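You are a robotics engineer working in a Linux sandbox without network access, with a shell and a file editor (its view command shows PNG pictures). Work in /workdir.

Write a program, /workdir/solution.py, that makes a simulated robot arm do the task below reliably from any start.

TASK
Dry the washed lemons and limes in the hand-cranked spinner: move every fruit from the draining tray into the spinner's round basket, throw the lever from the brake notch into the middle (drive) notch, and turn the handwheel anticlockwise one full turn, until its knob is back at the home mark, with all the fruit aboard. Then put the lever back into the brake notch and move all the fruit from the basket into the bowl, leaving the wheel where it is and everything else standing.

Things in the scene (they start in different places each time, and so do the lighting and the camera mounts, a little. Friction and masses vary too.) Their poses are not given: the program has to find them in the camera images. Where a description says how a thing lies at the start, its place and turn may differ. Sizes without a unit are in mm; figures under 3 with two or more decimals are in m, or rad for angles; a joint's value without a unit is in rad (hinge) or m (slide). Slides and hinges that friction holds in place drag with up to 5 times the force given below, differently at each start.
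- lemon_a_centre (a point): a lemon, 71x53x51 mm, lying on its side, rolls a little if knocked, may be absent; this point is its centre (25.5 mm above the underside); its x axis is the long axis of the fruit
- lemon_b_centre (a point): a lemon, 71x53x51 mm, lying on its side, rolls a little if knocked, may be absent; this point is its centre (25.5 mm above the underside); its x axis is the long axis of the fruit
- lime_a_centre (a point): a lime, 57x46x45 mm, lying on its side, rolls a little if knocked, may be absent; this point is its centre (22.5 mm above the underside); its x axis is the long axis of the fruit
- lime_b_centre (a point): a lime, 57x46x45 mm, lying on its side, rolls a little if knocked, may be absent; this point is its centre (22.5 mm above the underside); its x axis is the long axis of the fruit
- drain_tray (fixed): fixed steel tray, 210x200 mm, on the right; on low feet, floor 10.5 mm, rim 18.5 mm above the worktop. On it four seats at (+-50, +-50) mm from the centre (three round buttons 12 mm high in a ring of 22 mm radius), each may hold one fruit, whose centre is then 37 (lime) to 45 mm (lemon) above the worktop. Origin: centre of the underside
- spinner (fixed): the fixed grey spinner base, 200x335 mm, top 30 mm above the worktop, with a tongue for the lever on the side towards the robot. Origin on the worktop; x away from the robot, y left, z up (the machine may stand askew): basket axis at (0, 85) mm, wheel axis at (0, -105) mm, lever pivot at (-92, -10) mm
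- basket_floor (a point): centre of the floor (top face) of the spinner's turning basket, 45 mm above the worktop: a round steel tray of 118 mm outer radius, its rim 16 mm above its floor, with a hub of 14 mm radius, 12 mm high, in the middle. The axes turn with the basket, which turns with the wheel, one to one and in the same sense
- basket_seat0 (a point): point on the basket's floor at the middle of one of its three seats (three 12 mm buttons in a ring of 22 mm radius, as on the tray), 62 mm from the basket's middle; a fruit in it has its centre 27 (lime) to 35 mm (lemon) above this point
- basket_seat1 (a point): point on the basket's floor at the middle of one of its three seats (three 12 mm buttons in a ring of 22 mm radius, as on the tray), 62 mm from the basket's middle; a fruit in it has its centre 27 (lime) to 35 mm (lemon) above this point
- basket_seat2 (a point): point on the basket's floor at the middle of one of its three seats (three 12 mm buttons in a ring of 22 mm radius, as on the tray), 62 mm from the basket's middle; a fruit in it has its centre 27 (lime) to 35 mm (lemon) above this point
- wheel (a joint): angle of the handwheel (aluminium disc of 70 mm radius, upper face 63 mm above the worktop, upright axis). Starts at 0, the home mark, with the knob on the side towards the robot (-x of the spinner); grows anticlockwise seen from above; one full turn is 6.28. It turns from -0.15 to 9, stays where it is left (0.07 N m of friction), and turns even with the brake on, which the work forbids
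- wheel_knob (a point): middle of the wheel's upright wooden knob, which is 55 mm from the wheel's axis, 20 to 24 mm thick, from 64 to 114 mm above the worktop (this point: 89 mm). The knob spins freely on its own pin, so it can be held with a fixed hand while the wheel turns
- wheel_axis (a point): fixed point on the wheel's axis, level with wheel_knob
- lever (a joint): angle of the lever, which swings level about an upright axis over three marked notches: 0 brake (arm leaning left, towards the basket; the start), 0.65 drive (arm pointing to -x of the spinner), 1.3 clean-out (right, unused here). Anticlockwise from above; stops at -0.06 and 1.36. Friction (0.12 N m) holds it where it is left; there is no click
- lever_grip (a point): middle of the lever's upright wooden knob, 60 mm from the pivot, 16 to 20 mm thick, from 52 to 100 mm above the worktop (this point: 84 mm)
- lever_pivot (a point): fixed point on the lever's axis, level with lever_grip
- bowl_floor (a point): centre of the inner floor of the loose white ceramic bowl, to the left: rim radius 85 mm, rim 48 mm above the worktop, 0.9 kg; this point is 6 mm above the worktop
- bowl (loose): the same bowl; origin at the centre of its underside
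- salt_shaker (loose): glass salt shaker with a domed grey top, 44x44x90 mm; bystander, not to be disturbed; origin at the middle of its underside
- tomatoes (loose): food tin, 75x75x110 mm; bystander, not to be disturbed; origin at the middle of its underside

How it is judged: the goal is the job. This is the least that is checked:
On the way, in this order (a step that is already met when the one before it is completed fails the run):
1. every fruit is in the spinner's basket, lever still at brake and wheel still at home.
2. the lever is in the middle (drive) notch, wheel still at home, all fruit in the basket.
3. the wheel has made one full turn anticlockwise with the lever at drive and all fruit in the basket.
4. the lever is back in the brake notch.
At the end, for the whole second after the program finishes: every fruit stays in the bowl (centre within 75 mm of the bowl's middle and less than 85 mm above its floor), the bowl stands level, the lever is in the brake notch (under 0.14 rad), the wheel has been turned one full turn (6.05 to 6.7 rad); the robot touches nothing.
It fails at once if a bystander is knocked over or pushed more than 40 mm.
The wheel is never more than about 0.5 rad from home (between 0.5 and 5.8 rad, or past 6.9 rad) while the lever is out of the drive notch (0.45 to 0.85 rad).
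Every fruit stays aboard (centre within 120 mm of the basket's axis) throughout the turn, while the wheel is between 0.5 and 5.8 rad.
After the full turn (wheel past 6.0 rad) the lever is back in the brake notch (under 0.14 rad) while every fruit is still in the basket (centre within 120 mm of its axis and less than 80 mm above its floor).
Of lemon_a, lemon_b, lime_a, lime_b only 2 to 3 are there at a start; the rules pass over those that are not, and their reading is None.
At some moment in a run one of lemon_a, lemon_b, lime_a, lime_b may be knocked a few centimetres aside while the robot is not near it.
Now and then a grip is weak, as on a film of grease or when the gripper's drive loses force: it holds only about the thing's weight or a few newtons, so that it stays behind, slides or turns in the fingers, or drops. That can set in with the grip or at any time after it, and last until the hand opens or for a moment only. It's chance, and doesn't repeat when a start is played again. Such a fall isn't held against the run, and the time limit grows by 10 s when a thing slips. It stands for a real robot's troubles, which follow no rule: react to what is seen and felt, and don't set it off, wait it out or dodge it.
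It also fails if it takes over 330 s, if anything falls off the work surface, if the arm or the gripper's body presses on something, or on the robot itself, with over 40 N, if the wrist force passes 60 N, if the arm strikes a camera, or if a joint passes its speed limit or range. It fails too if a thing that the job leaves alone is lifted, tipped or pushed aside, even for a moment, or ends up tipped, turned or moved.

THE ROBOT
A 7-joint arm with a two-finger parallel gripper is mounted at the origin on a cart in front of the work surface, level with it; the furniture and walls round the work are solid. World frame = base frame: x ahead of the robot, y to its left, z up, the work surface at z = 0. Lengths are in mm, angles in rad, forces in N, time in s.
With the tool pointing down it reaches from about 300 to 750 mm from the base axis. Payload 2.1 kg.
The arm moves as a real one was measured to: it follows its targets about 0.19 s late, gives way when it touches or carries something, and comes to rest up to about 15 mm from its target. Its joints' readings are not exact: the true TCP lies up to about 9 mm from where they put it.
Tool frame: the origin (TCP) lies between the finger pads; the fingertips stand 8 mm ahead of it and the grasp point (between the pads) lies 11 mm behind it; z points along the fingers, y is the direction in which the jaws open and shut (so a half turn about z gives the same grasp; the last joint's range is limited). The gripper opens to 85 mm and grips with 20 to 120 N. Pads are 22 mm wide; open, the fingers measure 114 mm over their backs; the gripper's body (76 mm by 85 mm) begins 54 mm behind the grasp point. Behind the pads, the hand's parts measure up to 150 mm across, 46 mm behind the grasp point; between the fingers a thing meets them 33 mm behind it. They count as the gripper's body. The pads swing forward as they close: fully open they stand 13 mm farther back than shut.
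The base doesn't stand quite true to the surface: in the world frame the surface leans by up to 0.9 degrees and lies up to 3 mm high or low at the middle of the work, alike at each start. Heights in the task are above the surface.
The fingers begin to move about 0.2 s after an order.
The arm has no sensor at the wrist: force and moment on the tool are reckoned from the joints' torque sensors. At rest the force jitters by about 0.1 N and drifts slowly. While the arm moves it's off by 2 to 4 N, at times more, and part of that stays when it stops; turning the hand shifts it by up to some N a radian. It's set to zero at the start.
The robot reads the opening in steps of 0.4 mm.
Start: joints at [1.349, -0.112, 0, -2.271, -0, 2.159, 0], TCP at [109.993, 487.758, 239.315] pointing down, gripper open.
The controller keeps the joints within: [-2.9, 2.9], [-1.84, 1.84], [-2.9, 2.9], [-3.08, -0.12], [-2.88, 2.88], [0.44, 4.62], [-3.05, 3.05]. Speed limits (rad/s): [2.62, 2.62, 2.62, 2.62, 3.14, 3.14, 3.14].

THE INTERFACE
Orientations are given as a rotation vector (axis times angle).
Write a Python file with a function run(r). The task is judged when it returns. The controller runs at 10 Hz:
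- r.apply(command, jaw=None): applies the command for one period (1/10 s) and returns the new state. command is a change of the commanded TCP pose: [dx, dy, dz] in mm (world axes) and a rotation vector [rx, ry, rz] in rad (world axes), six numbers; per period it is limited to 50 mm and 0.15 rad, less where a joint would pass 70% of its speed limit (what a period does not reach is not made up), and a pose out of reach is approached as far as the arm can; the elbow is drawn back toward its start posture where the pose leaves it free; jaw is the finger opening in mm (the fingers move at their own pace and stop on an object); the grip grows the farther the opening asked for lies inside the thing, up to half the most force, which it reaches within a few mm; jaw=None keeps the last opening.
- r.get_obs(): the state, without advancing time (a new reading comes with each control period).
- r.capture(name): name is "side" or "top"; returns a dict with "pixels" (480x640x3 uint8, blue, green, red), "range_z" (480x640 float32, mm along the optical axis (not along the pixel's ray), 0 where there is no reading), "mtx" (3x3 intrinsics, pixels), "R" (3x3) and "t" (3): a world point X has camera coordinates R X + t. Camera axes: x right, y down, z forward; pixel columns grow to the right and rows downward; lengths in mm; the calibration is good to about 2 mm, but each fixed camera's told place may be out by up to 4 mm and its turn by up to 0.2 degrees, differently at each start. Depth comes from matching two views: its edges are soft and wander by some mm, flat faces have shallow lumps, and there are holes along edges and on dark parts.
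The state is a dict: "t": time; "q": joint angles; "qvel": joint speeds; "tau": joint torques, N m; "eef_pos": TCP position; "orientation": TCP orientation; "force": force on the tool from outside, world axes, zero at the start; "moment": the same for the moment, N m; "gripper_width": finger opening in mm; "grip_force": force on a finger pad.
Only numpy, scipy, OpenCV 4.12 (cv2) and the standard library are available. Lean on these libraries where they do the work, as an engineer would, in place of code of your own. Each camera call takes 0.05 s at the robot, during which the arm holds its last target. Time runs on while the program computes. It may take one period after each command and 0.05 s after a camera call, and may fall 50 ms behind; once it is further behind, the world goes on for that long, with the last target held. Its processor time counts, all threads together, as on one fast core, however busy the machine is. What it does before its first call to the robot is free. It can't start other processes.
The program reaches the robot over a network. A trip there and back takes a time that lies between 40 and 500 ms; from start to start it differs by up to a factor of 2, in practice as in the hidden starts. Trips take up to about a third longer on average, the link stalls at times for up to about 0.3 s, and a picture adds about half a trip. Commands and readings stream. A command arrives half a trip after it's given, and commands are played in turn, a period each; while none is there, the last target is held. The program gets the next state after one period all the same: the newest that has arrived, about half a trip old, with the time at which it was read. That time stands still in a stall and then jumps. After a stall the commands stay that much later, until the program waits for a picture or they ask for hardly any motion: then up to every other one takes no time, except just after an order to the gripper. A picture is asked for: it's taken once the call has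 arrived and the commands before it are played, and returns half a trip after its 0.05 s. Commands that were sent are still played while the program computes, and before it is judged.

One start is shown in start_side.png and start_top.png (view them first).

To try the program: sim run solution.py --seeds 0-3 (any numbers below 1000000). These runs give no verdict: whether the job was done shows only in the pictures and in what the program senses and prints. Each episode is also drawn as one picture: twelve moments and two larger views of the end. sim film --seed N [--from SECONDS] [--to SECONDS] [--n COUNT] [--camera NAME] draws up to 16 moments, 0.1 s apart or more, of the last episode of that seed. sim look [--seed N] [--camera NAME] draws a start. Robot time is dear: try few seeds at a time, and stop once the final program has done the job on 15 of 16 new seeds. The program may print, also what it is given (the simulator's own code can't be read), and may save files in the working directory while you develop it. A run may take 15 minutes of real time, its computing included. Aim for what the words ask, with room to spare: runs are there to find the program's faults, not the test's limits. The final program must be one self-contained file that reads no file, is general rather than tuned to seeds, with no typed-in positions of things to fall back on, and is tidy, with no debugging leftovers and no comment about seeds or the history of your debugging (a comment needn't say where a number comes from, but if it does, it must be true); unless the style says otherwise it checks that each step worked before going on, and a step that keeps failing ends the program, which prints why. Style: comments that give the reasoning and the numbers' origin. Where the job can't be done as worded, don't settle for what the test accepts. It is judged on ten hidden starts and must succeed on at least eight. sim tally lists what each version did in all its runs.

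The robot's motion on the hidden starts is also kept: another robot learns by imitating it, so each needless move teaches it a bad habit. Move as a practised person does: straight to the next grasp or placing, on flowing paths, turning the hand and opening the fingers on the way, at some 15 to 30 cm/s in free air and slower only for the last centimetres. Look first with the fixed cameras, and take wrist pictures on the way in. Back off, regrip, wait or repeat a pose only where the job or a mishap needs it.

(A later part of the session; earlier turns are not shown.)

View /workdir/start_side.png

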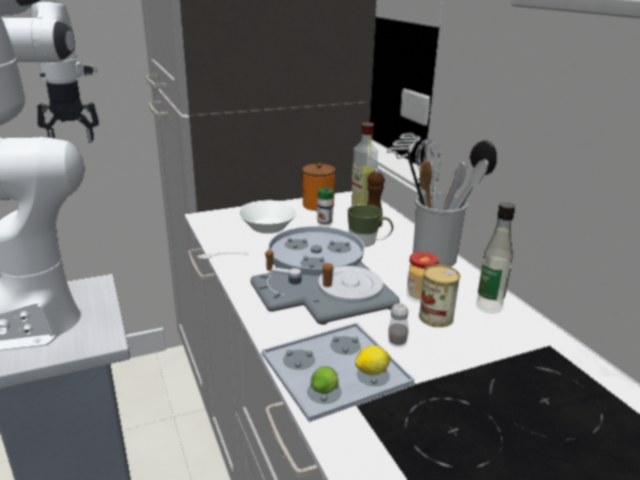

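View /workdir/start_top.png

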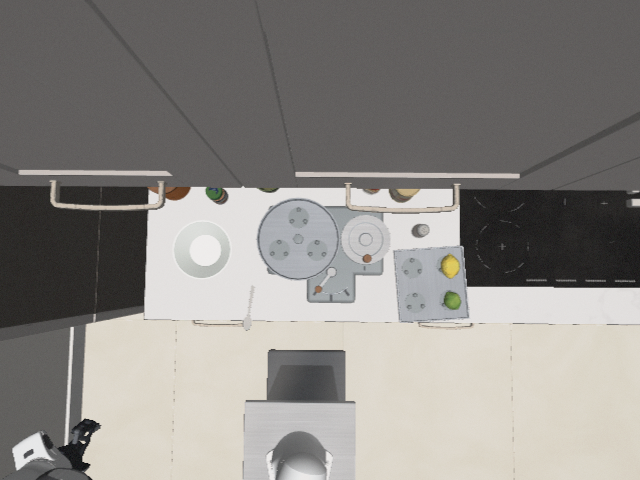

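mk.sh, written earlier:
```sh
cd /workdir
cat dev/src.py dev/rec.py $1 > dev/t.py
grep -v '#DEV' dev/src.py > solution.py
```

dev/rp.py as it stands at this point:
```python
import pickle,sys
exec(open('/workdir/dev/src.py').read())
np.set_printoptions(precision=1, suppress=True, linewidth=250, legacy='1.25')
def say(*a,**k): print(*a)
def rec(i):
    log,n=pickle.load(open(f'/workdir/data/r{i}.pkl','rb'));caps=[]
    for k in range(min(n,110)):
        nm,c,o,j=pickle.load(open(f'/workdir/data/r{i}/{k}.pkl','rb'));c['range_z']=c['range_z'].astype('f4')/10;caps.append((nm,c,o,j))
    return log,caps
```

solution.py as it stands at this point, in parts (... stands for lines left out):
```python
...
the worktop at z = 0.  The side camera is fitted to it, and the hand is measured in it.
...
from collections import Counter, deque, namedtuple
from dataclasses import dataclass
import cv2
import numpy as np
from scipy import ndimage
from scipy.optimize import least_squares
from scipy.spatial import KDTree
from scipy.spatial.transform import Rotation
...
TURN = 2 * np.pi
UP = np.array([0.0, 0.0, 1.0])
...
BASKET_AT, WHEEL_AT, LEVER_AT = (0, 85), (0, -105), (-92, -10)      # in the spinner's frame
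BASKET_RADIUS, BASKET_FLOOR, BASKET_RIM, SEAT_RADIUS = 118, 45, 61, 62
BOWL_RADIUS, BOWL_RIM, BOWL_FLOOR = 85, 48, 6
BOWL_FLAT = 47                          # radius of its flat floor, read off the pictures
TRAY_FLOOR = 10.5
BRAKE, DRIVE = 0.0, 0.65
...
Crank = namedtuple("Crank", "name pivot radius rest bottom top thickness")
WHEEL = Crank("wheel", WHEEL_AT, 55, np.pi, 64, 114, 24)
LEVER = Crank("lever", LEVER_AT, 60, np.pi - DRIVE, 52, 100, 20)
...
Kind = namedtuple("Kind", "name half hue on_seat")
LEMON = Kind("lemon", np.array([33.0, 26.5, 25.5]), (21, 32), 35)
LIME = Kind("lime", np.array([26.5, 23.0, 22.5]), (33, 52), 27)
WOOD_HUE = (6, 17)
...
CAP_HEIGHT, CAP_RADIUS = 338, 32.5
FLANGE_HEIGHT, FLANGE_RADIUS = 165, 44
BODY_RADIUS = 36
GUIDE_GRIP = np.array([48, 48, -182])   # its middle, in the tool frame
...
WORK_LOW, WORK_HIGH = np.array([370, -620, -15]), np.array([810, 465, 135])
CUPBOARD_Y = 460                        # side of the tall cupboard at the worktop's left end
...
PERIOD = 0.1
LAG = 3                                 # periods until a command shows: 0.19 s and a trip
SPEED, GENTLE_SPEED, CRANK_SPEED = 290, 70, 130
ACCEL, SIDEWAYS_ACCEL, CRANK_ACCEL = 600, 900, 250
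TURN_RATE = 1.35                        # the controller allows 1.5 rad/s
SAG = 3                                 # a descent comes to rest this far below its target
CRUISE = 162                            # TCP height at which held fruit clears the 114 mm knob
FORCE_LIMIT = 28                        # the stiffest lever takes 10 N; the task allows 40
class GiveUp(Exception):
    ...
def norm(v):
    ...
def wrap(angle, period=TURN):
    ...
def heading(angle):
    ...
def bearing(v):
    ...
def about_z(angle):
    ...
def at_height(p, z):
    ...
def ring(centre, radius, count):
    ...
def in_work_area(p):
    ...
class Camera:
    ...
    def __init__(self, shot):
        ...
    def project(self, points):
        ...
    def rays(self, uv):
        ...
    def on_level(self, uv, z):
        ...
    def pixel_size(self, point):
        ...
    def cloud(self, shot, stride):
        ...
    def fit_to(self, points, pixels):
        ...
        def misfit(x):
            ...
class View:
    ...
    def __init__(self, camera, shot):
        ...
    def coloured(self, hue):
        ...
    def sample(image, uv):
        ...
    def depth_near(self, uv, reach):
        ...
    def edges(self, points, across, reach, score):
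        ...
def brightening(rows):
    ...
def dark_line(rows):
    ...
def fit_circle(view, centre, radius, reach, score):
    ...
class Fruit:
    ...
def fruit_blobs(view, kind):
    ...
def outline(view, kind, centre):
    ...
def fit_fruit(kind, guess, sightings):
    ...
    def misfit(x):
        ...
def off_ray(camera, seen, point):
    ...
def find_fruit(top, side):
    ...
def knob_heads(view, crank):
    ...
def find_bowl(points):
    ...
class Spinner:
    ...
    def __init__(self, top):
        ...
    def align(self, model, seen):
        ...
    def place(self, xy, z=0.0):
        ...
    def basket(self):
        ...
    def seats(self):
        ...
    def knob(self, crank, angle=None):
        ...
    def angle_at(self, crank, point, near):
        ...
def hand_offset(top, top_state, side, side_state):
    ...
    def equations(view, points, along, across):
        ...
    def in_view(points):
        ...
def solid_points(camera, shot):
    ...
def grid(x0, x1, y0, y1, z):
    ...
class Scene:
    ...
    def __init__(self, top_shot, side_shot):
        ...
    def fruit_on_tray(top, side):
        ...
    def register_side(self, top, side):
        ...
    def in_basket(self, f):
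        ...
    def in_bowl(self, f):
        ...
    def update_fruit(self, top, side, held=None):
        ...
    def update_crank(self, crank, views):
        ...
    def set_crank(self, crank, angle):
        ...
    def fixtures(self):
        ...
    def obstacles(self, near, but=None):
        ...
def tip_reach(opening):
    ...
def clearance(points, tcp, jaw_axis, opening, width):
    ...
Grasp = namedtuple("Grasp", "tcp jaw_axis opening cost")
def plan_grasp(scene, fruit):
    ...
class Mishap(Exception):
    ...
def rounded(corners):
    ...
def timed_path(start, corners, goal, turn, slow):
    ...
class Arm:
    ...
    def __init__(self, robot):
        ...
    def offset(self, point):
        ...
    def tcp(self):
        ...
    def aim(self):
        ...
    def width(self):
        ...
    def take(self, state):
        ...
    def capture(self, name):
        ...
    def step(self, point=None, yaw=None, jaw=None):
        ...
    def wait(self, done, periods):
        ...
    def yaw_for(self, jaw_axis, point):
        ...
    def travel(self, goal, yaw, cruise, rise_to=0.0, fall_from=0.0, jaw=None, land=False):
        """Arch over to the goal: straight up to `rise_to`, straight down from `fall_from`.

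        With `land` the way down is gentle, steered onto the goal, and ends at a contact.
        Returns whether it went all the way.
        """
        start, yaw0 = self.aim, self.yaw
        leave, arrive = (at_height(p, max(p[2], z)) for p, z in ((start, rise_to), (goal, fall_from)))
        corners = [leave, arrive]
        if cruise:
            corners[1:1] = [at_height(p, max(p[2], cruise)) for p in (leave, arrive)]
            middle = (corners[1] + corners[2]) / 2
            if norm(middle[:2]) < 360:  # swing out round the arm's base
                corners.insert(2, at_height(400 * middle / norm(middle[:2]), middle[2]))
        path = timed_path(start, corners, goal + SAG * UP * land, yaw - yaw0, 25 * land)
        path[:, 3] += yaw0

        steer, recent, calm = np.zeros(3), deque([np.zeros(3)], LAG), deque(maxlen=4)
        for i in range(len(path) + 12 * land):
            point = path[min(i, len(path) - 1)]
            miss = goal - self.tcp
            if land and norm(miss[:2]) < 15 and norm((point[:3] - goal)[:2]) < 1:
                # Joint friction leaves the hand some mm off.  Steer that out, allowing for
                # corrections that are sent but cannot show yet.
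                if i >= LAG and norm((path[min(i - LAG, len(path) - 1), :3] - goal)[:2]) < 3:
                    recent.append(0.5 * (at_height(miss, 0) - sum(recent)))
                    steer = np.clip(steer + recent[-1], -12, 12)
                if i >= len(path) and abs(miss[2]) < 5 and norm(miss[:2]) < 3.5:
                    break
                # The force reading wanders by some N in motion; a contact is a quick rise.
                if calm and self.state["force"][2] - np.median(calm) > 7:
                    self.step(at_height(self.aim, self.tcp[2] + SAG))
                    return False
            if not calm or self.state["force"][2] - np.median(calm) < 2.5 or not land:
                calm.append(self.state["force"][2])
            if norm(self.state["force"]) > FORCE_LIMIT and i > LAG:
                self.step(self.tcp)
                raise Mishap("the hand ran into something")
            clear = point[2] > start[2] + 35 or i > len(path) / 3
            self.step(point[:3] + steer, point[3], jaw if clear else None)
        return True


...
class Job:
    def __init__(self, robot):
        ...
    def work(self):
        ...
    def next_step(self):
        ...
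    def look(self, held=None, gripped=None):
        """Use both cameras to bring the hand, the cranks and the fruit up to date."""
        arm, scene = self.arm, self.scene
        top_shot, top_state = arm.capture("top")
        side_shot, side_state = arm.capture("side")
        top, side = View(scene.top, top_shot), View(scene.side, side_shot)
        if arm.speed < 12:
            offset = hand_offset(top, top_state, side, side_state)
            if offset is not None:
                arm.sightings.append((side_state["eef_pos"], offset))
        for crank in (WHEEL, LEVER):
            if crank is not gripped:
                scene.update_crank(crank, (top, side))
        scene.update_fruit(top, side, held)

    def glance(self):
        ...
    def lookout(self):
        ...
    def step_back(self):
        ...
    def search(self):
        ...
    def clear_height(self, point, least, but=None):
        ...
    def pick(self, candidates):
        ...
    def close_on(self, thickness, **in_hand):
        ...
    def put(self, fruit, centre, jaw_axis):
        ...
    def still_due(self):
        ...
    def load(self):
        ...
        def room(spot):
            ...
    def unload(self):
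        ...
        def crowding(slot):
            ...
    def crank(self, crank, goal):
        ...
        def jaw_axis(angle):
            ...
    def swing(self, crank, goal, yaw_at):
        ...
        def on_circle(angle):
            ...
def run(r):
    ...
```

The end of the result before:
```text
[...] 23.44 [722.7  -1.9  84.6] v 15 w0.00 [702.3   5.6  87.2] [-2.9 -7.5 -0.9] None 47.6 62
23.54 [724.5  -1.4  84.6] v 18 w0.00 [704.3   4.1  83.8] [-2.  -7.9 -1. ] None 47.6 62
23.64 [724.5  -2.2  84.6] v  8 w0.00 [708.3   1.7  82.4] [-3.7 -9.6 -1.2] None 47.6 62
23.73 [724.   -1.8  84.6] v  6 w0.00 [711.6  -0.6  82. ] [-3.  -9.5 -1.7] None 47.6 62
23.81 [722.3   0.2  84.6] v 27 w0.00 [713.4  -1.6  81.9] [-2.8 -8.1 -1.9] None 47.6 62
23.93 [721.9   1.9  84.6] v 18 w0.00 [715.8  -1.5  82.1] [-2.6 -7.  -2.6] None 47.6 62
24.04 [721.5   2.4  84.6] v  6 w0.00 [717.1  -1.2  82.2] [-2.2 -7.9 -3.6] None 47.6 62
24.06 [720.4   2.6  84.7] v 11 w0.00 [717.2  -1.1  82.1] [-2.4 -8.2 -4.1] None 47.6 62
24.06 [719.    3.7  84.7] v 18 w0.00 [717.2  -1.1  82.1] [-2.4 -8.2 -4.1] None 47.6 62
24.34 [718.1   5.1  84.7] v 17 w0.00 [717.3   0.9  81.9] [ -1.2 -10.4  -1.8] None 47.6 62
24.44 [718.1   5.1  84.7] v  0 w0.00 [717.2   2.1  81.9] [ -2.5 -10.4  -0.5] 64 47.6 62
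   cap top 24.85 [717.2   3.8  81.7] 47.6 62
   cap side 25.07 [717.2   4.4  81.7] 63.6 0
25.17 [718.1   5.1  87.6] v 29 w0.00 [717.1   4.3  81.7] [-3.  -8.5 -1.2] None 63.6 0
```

```bash
cd /workdir; python3 - <<'E'
s=open('dev/src.py').read()
s=s.replace("goal + SAG * UP * land, yaw - yaw0","goal + (SAG * UP + 5 * heading(bearing(goal))) * land, yaw - yaw0")
s=s.replace("SAG = 3 ","SAG = 1 ")
s=s.replace("        corners = [leave, arrive]\n","        arrive += 5 * heading(bearing(goal))\n        corners = [leave, arrive]\n")
s=s.replace("goal + (SAG * UP + 5 * heading(bearing(goal))) * land","goal + SAG * UP + 5 * heading(bearing(goal))")
s=s.replace("norm((point[:3] - goal)[:2]) < 1:","norm((point[:3] - goal)[:2]) < 6:").replace("recent.append(0.5 *","recent.append(0.0 *").replace("abs(miss[2]) < 5 and norm(miss[:2]) < 3.5","abs(miss[2]) < 6 and norm(miss[:2]) < 8")
s=s.replace("        steer, recent, calm =","        say('   travel', round(self.state['t'], 2), land, start, goal, 'dyaw %.2f' % (yaw - yaw0), len(path), 'off', self.offset(goal)) #DEV\n        steer, recent, calm =")
s=s.replace("        top, side = View(scene.top, top_shot), View(scene.side, side_shot)\n        if arm.speed","        top, side = View(scene.top, top_shot), View(scene.side, side_shot)\n        say('   look miss', arm.tcp - getattr(arm, 'goal', 0), 'v %.0f' % arm.speed) #DEV\n        if arm.speed")
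s=s.replace("        start, yaw0 = self.aim, self.yaw\n","        start, yaw0 = self.aim, self.yaw\n        self.goal = goal #DEV\n")
open('dev/src.py','w').write(s)
E
sh dev/mk.sh; sim run dev/t.py --seeds 1; cat data/r1.txt
```

```text
seed 1: ran (73.23 s, 0.16 s of it while the program computed)
  peaks (forces smoothed over 0.04 s; joint_speed as a share of its limit): {'wrist_N': 8.14, 'joint_speed': 0.57}
  printed:
    done
    record 1 end 71.2
seed 1 drawn, picture: /workdir/pics/film_17_1.png
1 run
0.5 load the basket dict_values([0.0, 0.0]) [('lemon', array([ 535., -307.,   45.]), True), ('lime', array([ 437., -406.,   36.]), True), ('lime', array([ 536., -405.,   38.]), True)]
   grasp Grasp(tcp=array([ 535.1, -307.4,   36.5]), jaw_axis=3.542074403622138, opening=77.0, cost=0.0)
   travel 0.52 False [109.9 487.2 238. ] [ 535.1 -307.4   98.5] dyaw -2.52 38 off [0. 0. 0.]
   look miss [ 1.1  1.5 -4.2] v 1
   hand [ 536.1 -305.9   94.3] False [-4.8  7.6  2.3] [32, 0, 7] [36, 0, 7] [-0.5  0.   0.3]
   travel 5.63 True [ 539.4 -309.9   99.5] [ 535.1 -307.4   36.5] dyaw 0.00 9 off [0. 0. 0.]
   look miss [2.2 1.6 0.2] v 6
   hand [ 537.3 -305.8   36.6] False [-5.6  7.9  7.2] [35, 0, 6] [36, 0, 6] [-0.5  0.   0.4]
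   held [2.2 1.6 0.2] 47.616 58.11981913866475
   travel 7.53 True [ 539.4 -309.9   37.5] [561.1  27.7  74.7] dyaw 0.81 24 off [0. 0. 0.]
   put True [0.7 1.8 2.2] 47.616 [-3.5  1.5 -1.7]
   look miss [1.5 1.5 0.7] v 2
   hand [562.6  29.2  75.3] True [-4.5  1.5 -1.8] [36, 11, 0] [36, 11, 12] [ 0.3 -0.1  4.3]
11.0 load the basket dict_values([0.007597694345483852, -0.020934316450623047]) [('lime', array([ 437., -406.,   36.]), True), ('lime', array([ 536., -405.,   38.]), True), ('lemon', array([561.,  28.,  83.]), False)]
   grasp Grasp(tcp=array([ 536.3, -404.6,   33.3]), jaw_axis=2.6964542367013578, opening=70.0, cost=0.0)
   travel 11.01 False [561.5  29.4  73.8] [ 536.3 -404.6   95.3] dyaw 1.48 25 off [-4.5  1.5 -1.8]
   travel 13.85 True [ 540.3 -407.6   96.3] [ 536.3 -404.6   33.3] dyaw 0.00 9 off [-4.5  1.5 -1.8]
   look miss [ 4.2 -3.3  4.1] v 23
   held [ 4.2 -3.3  4.1] 41.291999999999994 60.42914321718399
   travel 15.83 True [ 540.3 -407.6   34.3] [643.6  97.1  74.1] dyaw 0.63 30 off [-4.5  1.5 -1.8]
   put True [-4.4  0.7  5.7] 41.291999999999994 [ 0.9  0.7 -1. ]
   look miss [-2.7 -0.2  1.1] v 11
   hand [645.4  95.4  77.1] False [-8.6  2.  -2.4] [12, 13, 24] [36, 18, 24] [1.4 0.2 0.3]
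19.8 load the basket dict_values([0.003454944069679833, -0.0012906099040601582]) [('lemon', array([560.,  25.,  78.]), True), ('lime', array([ 436., -406.,   36.]), True), ('lime', array([644.,  97.,  75.]), False)]
   grasp Grasp(tcp=array([ 436.5, -406. ,   31. ]), jaw_axis=2.0995934964716993, opening=70.0, cost=0.0)
   travel 19.76 False [648.5  97.8  75.1] [ 436.5 -406.    93. ] dyaw -1.22 29 off [-4.5  1.5 -1.8]
   travel 22.99 True [ 440.1 -409.4   94. ] [ 436.5 -406.    31. ] dyaw 0.00 9 off [-4.5  1.5 -1.8]
   look miss [ 5.6 -6.5  5.5] v 37
   held [ 5.6 -6.5  5.5] 42.408 60.4920251481235
   travel 24.93 True [ 440.1 -409.4   32. ] [542.6 133.2  75.5] dyaw 0.17 32 off [-4.5  1.5 -1.8]
   put True [-3.2  0.2  3.3] 42.408 [-2.8 -0.5  7.5]
   look miss [-1.8 -0.2  1.8] v 4
   hand [545.3 131.5  79.1] True [-7.   1.7 -2. ] [20, 14, 24] [36, 18, 24] [0.2 0.1 0.8]
29.4 lever to drive dict_values([-6.578809646029526e-05, -0.0022078079732170686]) [('lemon', array([560.,  25.,  78.]), True), ('lime', array([644.,  96.,  73.]), True), ('lime', array([543., 133.,  75.]), False)]
   travel 29.36 True [545.4 134.6  76.3] [455.3   3.8  85. ] dyaw -1.18 21 off [-5.3  1.5 -1.9]
   at knob [ 1.8 -1.8  4.9] [-5.2  2.8 -0.9]
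   look miss [ 1.6 -1.9  0.8] v 1
   hand [462.1   0.4  87.7] True [-5.3  2.7 -0.8] [29, 9, 12] [36, 9, 12] [0.1 0.1 1.1]
   closed [ 1.5 -1.   1.7] [-6.7  2.9  3.8] 17.483999999999998
      sw 32.62 lead 0.04 ang 0.00 r 58.2 z 86.7 [-7.   2.7  3.5] 17.5 59
      sw 32.73 lead 0.13 ang 0.00 r 58.2 z 86.7 [-7.   2.6  3.7] 17.5 59
      sw 32.84 lead 0.25 ang 0.00 r 58.2 z 86.7 [-7.   2.7  3.6] 17.5 59
      sw 32.93 lead 0.41 ang 0.00 r 58.2 z 86.6 [-6.9  3.3  4.2] 17.5 59
      sw 33.04 lead 0.52 ang 0.02 r 58.2 z 86.6 [-9.8  2.4  7.7] 17.5 59
      sw 33.14 lead 0.62 ang 0.12 r 58.3 z 86.6 [-6.7  2.6  4.1] 17.5 59
      sw 33.24 lead 0.68 ang 0.26 r 58.5 z 86.6 [-6.5  3.7  5. ] 17.5 59
      sw 33.34 lead 0.72 ang 0.39 r 58.8 z 86.6 [-6.   2.1  3.4] 17.5 59
      sw 33.42 lead 0.75 ang 0.48 r 59.1 z 86.6 [-5.6  3.9  1.7] 17.5 59
      sw 33.54 lead 0.76 ang 0.60 r 59.4 z 86.7 [-2.5  1.8 -1.7] 17.5 59
      sw 33.64 lead 0.76 ang 0.66 r 59.6 z 86.7 [-1.1  0.4 -1.6] 17.5 59
34.1 turn the wheel dict_values([0.0016474509683535032, 0.6622077356636029]) [('lemon', array([560.,  26.,  78.]), True), ('lime', array([544., 129.,  71.]), True), ('lime', array([644.,  96.,  73.]), True)]
   travel 34.12 True [450.  -34.8  86.8] [ 561.6 -110.9   99. ] dyaw -0.11 17 off [-5.1  2.  -1.4]
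   at knob [-1.7 -1.3  3.3] [-3.   0.7  0.2]
   look miss [-0.3 -2.3  1.1] v 6
   hand [ 566.4 -115.2  101.6] True [-6.   4.  -1.6] [29, 14, 12] [36, 15, 22] [ 0.1 -0.2 -0.1]
   closed [-1.  -0.7  1. ] [-6.5  0.9  2.6] 21.204
      sw 36.98 lead 0.06 ang 0.01 r 56.1 z 100.0 [-6.4  0.5  2.9] 21.2 59
      sw 37.08 lead 0.15 ang 0.01 r 56.1 z 100.0 [-6.3  0.5  2.9] 21.2 59
      sw 37.17 lead 0.28 ang 0.01 r 56.1 z 99.9 [-6.2  0.8  2.7] 21.2 59
      sw 37.27 lead 0.46 ang 0.01 r 56.2 z 100.0 [-5.6  2.1  2.6] 21.2 59
      sw 37.38 lead 0.69 ang 0.03 r 56.4 z 100.0 [-2.4  3.6 -1.9] 21.2 59
      sw 37.45 lead 0.93 ang 0.06 r 56.4 z 100.0 [-2.1  3.7  0.2] 21.2 59
      sw 37.57 lead 1.16 ang 0.16 r 56.6 z 100.0 [-6.   5.1  0.2] 21.2 59
      sw 37.67 lead 1.40 ang 0.34 r 56.9 z 100.1 [-4.9  4.4 -0.3] 21.2 59
      sw 37.77 lead 1.64 ang 0.54 r 57.3 z 100.1 [-5.5  2.7 -0.4] 21.2 59
      sw 37.88 lead 1.87 ang 0.75 r 57.5 z 100.2 [-6.3  2.3  0.5] 21.2 59
      sw 37.98 lead 2.11 ang 0.97 r 57.6 z 100.2 [-7.   1.  -0.5] 21.2 59
      sw 38.08 lead 2.35 ang 1.19 r 57.4 z 100.3 [-6.3 -1.4  0.4] 21.2 59
      sw 38.17 lead 2.58 ang 1.42 r 57.2 z 100.4 [-5.6 -1.8  1. ] 21.2 59
      sw 38.25 lead 2.82 ang 1.59 r 57.0 z 100.4 [-3.1 -2.5 -0. ] 21.2 59
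      sw 38.38 lead 3.06 ang 1.88 r 56.4 z 100.5 [-3.6 -5.2  0.7] 21.2 59
      sw 38.48 lead 3.29 ang 2.13 r 55.8 z 100.5 [-3.2 -2.9  2.2] 21.2 59
      sw 38.58 lead 3.53 ang 2.39 r 55.1 z 100.5 [-2.  -4.   1.3] 21.2 59
      sw 38.67 lead 3.76 ang 2.67 r 54.5 z 100.5 [-1.7 -2.5  2.7] 21.2 59
      sw 38.77 lead 4.00 ang 2.95 r 54.1 z 100.5 [-5.9 -2.3  6.1] 21.2 59
      sw 38.87 lead 4.24 ang 3.18 r 53.6 z 100.5 [-6.7 -2.8  4.9] 21.2 59
      sw 38.98 lead 4.47 ang 3.41 r 52.9 z 100.5 [-1.8 -3.5  4.7] 21.2 59
      sw 39.07 lead 4.71 ang 3.60 r 52.7 z 100.5 [-1.6 -1.9  3.9] 21.2 59
      sw 39.17 lead 4.95 ang 3.81 r 52.3 z 100.4 [-1.1 -2.   3.9] 21.2 59
      sw 39.27 lead 5.18 ang 4.01 r 52.0 z 100.3 [ 0.3 -1.4  3. ] 21.2 59
      sw 39.38 lead 5.42 ang 4.21 r 51.9 z 100.2 [1.1 2.1 4. ] 21.2 59
      sw 39.47 lead 5.66 ang 4.42 r 51.8 z 100.1 [1.3 4.6 2.6] 21.2 59
      sw 39.57 lead 5.89 ang 4.65 r 52.0 z 100.1 [2.3 5.  2.5] 21.2 59
      sw 39.67 lead 6.09 ang 4.92 r 52.3 z 100.0 [-2.   5.4  3.2] 21.2 59
      sw 39.77 lead 6.23 ang 5.16 r 52.8 z 100.0 [-2.3  6.9  3.4] 21.2 59
      sw 39.85 lead 6.31 ang 5.36 r 53.2 z 100.0 [-5.5  6.1  3.5] 21.2 59
      sw 39.96 lead 6.36 ang 5.64 r 54.1 z 100.0 [-5.   6.3  3.6] 21.2 59
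      sw 40.07 lead 6.40 ang 5.90 r 55.0 z 99.9 [-6.4  3.3  4. ] 21.2 59
      sw 40.17 lead 6.45 ang 6.10 r 55.8 z 100.0 [-2.4  2.3  0.1] 21.2 59
      sw 40.27 lead 6.47 ang 6.20 r 56.1 z 100.0 [-3.1  2.5 -3. ] 21.2 59
      sw 40.38 lead 6.47 ang 6.25 r 56.3 z 100.0 [-3.1  4.1 -0.4] 21.2 59
41.0 lever to brake dict_values([6.24758221855593, 0.6582007557408498]) [('lemon', array([550.,  29.,  78.]), True), ('lime', array([551., 133.,  73.]), True), ('lime', array([646.,  87.,  72.]), True)]
   travel 40.97 True [ 560.  -109.    99.8] [449.6 -34.7  85. ] dyaw 0.01 17 off [-5.4  2.6 -1.1]
   at knob [2.  0.3 5.5] [-3.1  0.4  0.9]
   look miss [ 2.  -1.6  1.3] v 7
   hand [457.  -38.9  87.4] True [-5.4  2.9 -0.5] [26, 16, 13] [36, 16, 20] [0.3 0.  0. ]
   closed [ 2.  -1.5  1.6] [-2.4 -0.3  2. ] 17.483999999999998
      sw 43.99 lead 0.65 ang 0.69 r 58.3 z 86.6 [-2.7 -0.3  2.3] 17.5 59
      sw 44.10 lead 0.56 ang 0.69 r 58.3 z 86.6 [-2.7 -0.5  2.3] 17.5 59
      sw 44.19 lead 0.44 ang 0.69 r 58.3 z 86.6 [-2.7 -0.5  2.4] 17.5 59
      sw 44.28 lead 0.27 ang 0.69 r 58.3 z 86.6 [-2.3 -0.4  1.3] 17.5 59
      sw 44.40 lead 0.15 ang 0.67 r 58.2 z 86.5 [-8.5  1.2  7.9] 17.5 59
      sw 44.50 lead 0.05 ang 0.58 r 58.0 z 86.5 [-5.  -0.2  3.3] 17.5 59
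      sw 44.60 lead -0.03 ang 0.45 r 57.7 z 86.5 [-4.7  0.1  3.3] 17.5 59
      sw 44.69 lead -0.07 ang 0.32 r 57.5 z 86.7 [-1.8 -1.7 -3.9] 17.5 59
      sw 44.80 lead -0.11 ang 0.18 r 57.4 z 86.6 [ 0.5 -1.7 -1.7] 17.5 59
      sw 44.89 lead -0.12 ang 0.09 r 57.3 z 86.6 [ 0.5 -2.  -1.7] 17.5 59
      sw 44.99 lead -0.12 ang 0.01 r 57.2 z 86.6 [ 0.1 -0.7 -2.3] 17.5 59
45.5 fill the bowl dict_values([6.253978662543641, 0.014894505240368172]) [('lemon', array([558.,  26.,  78.]), True), ('lime', array([646.,  94.,  72.]), True), ('lime', array([545., 132.,  71.]), True)]
   grasp Grasp(tcp=array([557.7,  26.4,  69.3]), jaw_axis=4.254914228180907, opening=77.0, cost=0.0)
   travel 45.5 False [457.3   1.7  86.3] [557.7  26.4 131.3] dyaw 0.14 13 off [-5.3  2.1 -1.5]
   travel 47.12 True [562.7  26.6 132.3] [557.7  26.4  69.3] dyaw 0.00 9 off [-5.1  2.  -1.6]
   look miss [ 1.9 -1.7  0.6] v 13
   held [ 1.9 -1.7  0.6] 47.98799999999999 61.267375212628394
   travel 49.07 True [562.7  26.6  70.3] [549.9 317.7  34.6] dyaw 0.00 23 off [-6.3  1.9 -1.8]
   put True [-4.2 -2.   5.6] 47.98799999999999 [-4.   2.3 -0.9]
   look miss [-1.6 -0.7  0.5] v 8
   hand [554.6 315.1  36.8] True [-3.3 -0.1 -5. ] [29, 9, 0] [32, 9, 12] [ 0.1 -0.   4.4]
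52.3 fill the bowl dict_values([6.318964423758702, -0.054834927785133214]) [('lime', array([645.,  98.,  72.]), True), ('lime', array([541., 130.,  70.]), True), ('lemon', array([550., 318.,  42.]), False)]
   grasp Grasp(tcp=array([540.9, 130.2,  65.3]), jaw_axis=2.092765672495115, opening=70.0, cost=0.0)
   travel 52.33 False [557.  318.3  32.6] [540.9 130.2 127.3] dyaw 0.98 17 off [-6.2  1.8 -1.9]
   travel 54.37 True [545.8 131.4 128.3] [540.9 130.2  65.3] dyaw 0.00 9 off [-6.3  1.8 -2. ]
   look miss [ 2.7 -0.   1.4] v 3
   hand [549.9 128.5  68.7] True [-7.   2.1 -2.2] [21, 15, 24] [36, 18, 24] [0.3 0.1 0.3]
   held [2.4 0.1 1.3] 46.12799999999999 61.20018008630723
   travel 56.32 True [545.5 131.6  66.2] [498.1 314.3  37.8] dyaw 0.07 20 off [-3.9  0.3 -4.5]
   put True [-3.3 -0.8  3.5] 46.12799999999999 [-0.7  0.3 -0.9]
   look miss [-1.4 -0.3  1. ] v 3
   hand [500.5 313.8  43.3] True [-5.5  0.4 -3.5] [24, 14, 19] [33, 18, 24] [-1.3  0.1  0.5]
59.4 fill the bowl dict_values([6.3131375255003075, -0.05681912942706413]) [('lemon', array([543., 323.,  36.]), True), ('lime', array([645.,  98.,  72.]), True), ('lime', array([498., 314.,  42.]), False)]
   grasp Grasp(tcp=array([645.4,  98. ,  67.2]), jaw_axis=3.691285922438721, opening=70.0, cost=0.0)
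   travel 59.36 False [501.3 317.1  39.4] [645.4  98.  129.2] dyaw 1.53 21 off [-6.   1.9 -2. ]
   travel 61.8 True [650.4  98.7 130.2] [645.4  98.   67.2] dyaw 0.00 9 off [-6.1  1.8 -2. ]
   look miss [1.1 0.5 0.4] v 2
   hand [652.5  96.6  69.6] False [-7.8  3.7 -3.8] [16, 14, 24] [36, 18, 24] [ 1.2  0.1 -0.4]
   held [1.1 0.5 0.4] 42.78 60.6470941225416
   travel 63.75 True [650.4  98.7  68.2] [521.  360.9  38.9] dyaw -3.63 38 off [-4.6  0.3 -4.1]
   put True [ 0.2 -0.   5.4] 42.78 [-3.3  6.8  2.7]
   look miss [ 0.6 -0.9  1.8] v 9
   hand [526.2 359.8  44.8] False [-4.   1.4 -3.8] [28, 3, 9] [30, 6, 12] [-0.1  2.8 -1.3]
68.6 check the result dict_values([6.312676497243478, -0.05527971508631202]) [('lemon', array([549., 321.,  37.]), True), ('lime', array([499., 317.,  27.]), True), ('lime', array([521., 361.,  44.]), False)]
   travel 68.58 False [525.2 363.8  39.9] [345. 250. 190.] dyaw 0.00 16 off [-5.6  1.4 -2.6]
   look miss [ 2.   3.7 -1.2] v 0
   hand [352.5 252.3 191.5] True [-3.6  1.8 -4.1] [23, 5, 13] [36, 8, 13] [ 0.6  1.  -0.2]
>> done
```

View /workdir/pics/film_17_1.png

```bash
cd /workdir; cat > dev/hv.py <<'E'
from rp import *
log,caps=rec(int(sys.argv[1]));sc=Scene(caps[0][1],caps[1][1]);ct,cs=sc.top,sc.side
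r1=[]
for k in range(2,len(caps)-3):
    if caps[k][0]!='top':continue
    tp,o=caps[k][1:3];sd,o2=caps[k+1][1:3]
    ok=hand_offset(View(ct,tp),o,View(cs,sd),o2);off=hand_offset.dev[0]
    print(k,round(o['t'],1),o['eef_pos'],ok is not None,*hand_offset.dev)
    R=Rotation.from_rotvec(o['orientation']).as_matrix();p=o['eef_pos']+off
    g=np.mgrid[55:-55:-.5,55:-55:-.5].transpose(1,2,0);P=p-R[:,2]*CAP_HEIGHT+np.dstack([g,np.zeros(g.shape[:2])])
    uv=ct.project(P).astype('f4');im=cv2.remap(tp['pixels'],uv[...,0],uv[...,1],cv2.INTER_CUBIC)
    for a in range(0,360,30):cv2.ellipse(im,(110,110),(65,65),0,a,a+6,(0,0,255))
    R=Rotation.from_rotvec(o2['orientation']).as_matrix();p=o2['eef_pos']+off
    v=p-cs.eye;v[2]=0;v/=norm(v);l=np.cross(v,UP)
    g=np.mgrid[230:-30:-1/1.5,-110/1.5:110/1.5:220j].transpose(1,2,0);P=p-R[:,2]*g[...,:1]+l*g[...,1:]
    uv=cs.project(P).astype('f4');im2=cv2.remap(sd['pixels'],uv[...,0],uv[...,1],cv2.INTER_CUBIC)
    im2=(255*(im2/255.)**.6).astype('u1')
    for x in(-36,0,36): im2[::8,round(110+1.5*x)]=(0,0,255)
    im2[345,::6]=(0,255,0)
    r1.append(np.vstack([im,im2]))
r1=r1[:16];r1+=[r1[0]*0]*(16-len(r1))
cv2.imwrite('data/b.png',np.vstack([np.hstack(r1[:8]),np.hstack(r1[8:])]))
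E
python3 dev/hv.py 1
```

View /workdir/data/b.png

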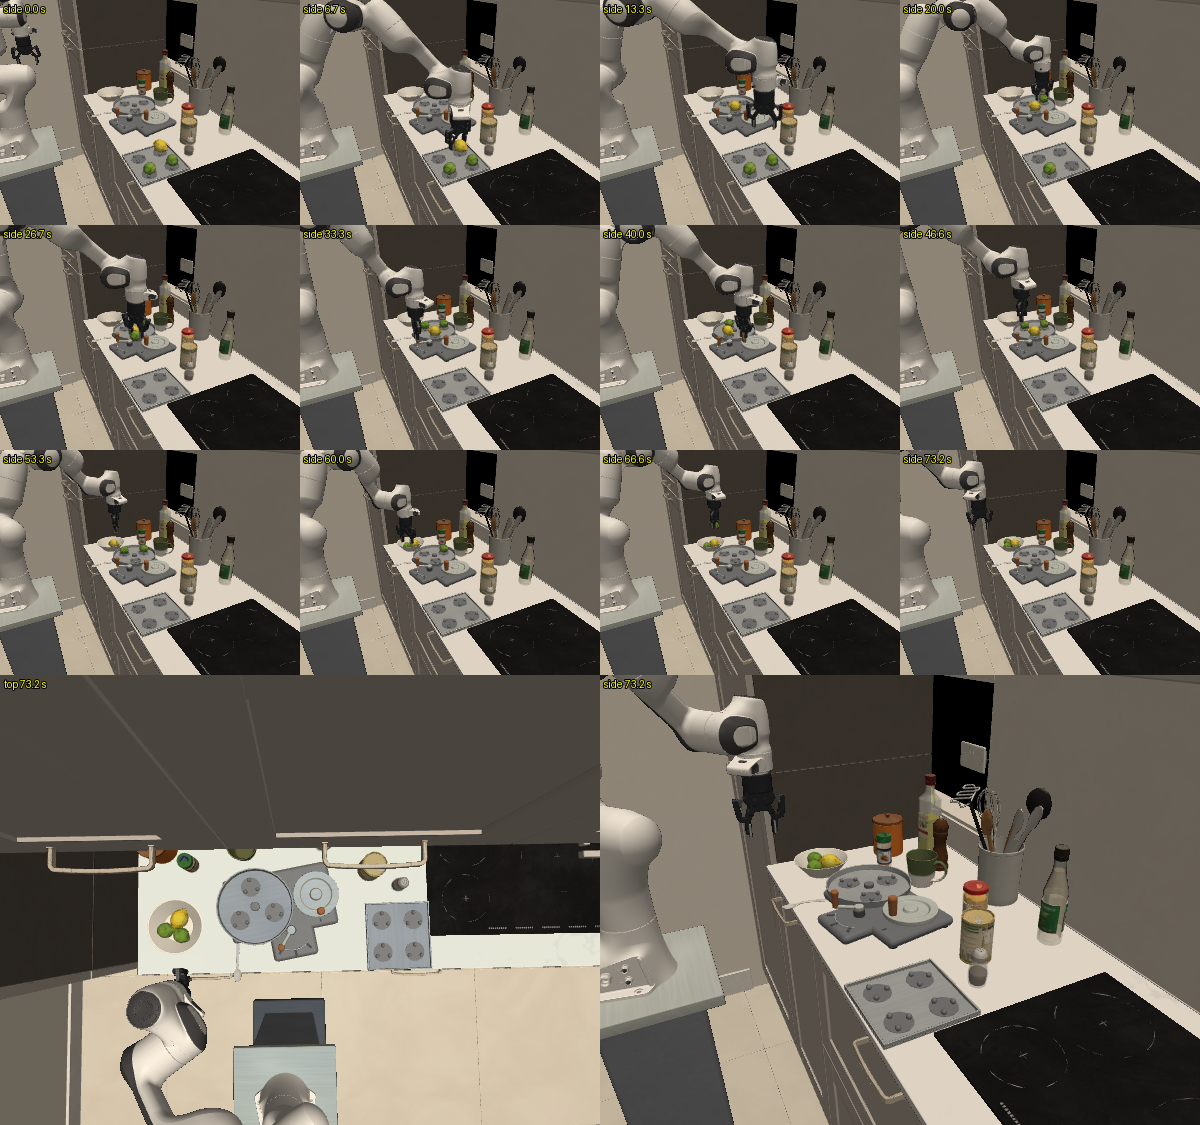

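```text
2 5.3 [ 536.  -306.    94.6] False [-4.8  7.6  2.2] [32, 0, 7] [36, 0, 7] [-0.6  0.   0.3]
4 7.2 [ 535.8 -305.7   35.9] False [-5.6  7.9  7.2] [35, 0, 6] [36, 0, 6] [-0.5  0.   0.4]
6 10.7 [562.3  29.7  75.3] True [-4.5  1.5 -1.8] [36, 11, 0] [36, 11, 12] [ 0.3 -0.1  4.3]
9 15.5 [ 538.6 -405.8   35.6] True [-5.7  8.5  2.7] [26, 17, 24] [34, 18, 24] [-1.1  0.  -0.5]
11 19.5 [644.9  98.   79. ] False [-8.6  2.  -2.4] [12, 13, 24] [36, 18, 24] [1.4 0.2 0.3]
14 24.6 [ 440.7 -405.4   33.1] True [-4.4 10.3  2.8] [33, 15, 24] [36, 15, 24] [-0.6 -0.1 -0.7]
16 29.1 [545.8 131.   80.1] True [-7.   1.7 -2. ] [20, 14, 24] [36, 18, 24] [0.2 0.1 0.8]
18 32.2 [462.2   0.6  87.5] True [-5.3  2.7 -0.8] [29, 9, 12] [36, 9, 12] [0.1 0.1 1.1]
20 36.6 [ 565.2 -114.3  100.7] True [-6.   4.  -1.6] [29, 14, 12] [36, 15, 22] [ 0.1 -0.2 -0.1]
22 43.6 [456.8 -36.9  86.9] True [-5.4  2.9 -0.5] [26, 16, 13] [36, 16, 20] [0.3 0.  0. ]
25 48.8 [564.7  26.8  71.4] True [-4.8  2.  -2.1] [35, 10, 0] [36, 10, 12] [ 0.1 -0.   3.9]
27 52.0 [552.6 314.7  35.4] True [-3.3 -0.1 -5. ] [29, 9, 0] [32, 9, 12] [ 0.1 -0.   4.4]
30 56.0 [549.6 128.   67.8] True [-7.   2.1 -2.2] [21, 15, 24] [36, 18, 24] [0.3 0.1 0.3]
32 59.0 [499.7 313.4  42.7] True [-5.5  0.4 -3.5] [24, 14, 19] [33, 18, 24] [-1.3  0.1  0.5]
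35 63.4 [652.2  96.5  69.1] False [-7.9  3.5 -3.7] [15, 14, 24] [36, 18, 24] [ 0.9  0.1 -0.4]
37 68.2 [525.  362.3  45.9] False [-4.   1.4 -3.8] [28, 3, 9] [30, 6, 12] [-0.1  2.8 -1.3]
39 70.9 [352.5 252.4 191.5] True [-3.6  1.8 -4.1] [23, 5, 13] [36, 8, 13] [ 0.6  1.  -0.2]
```

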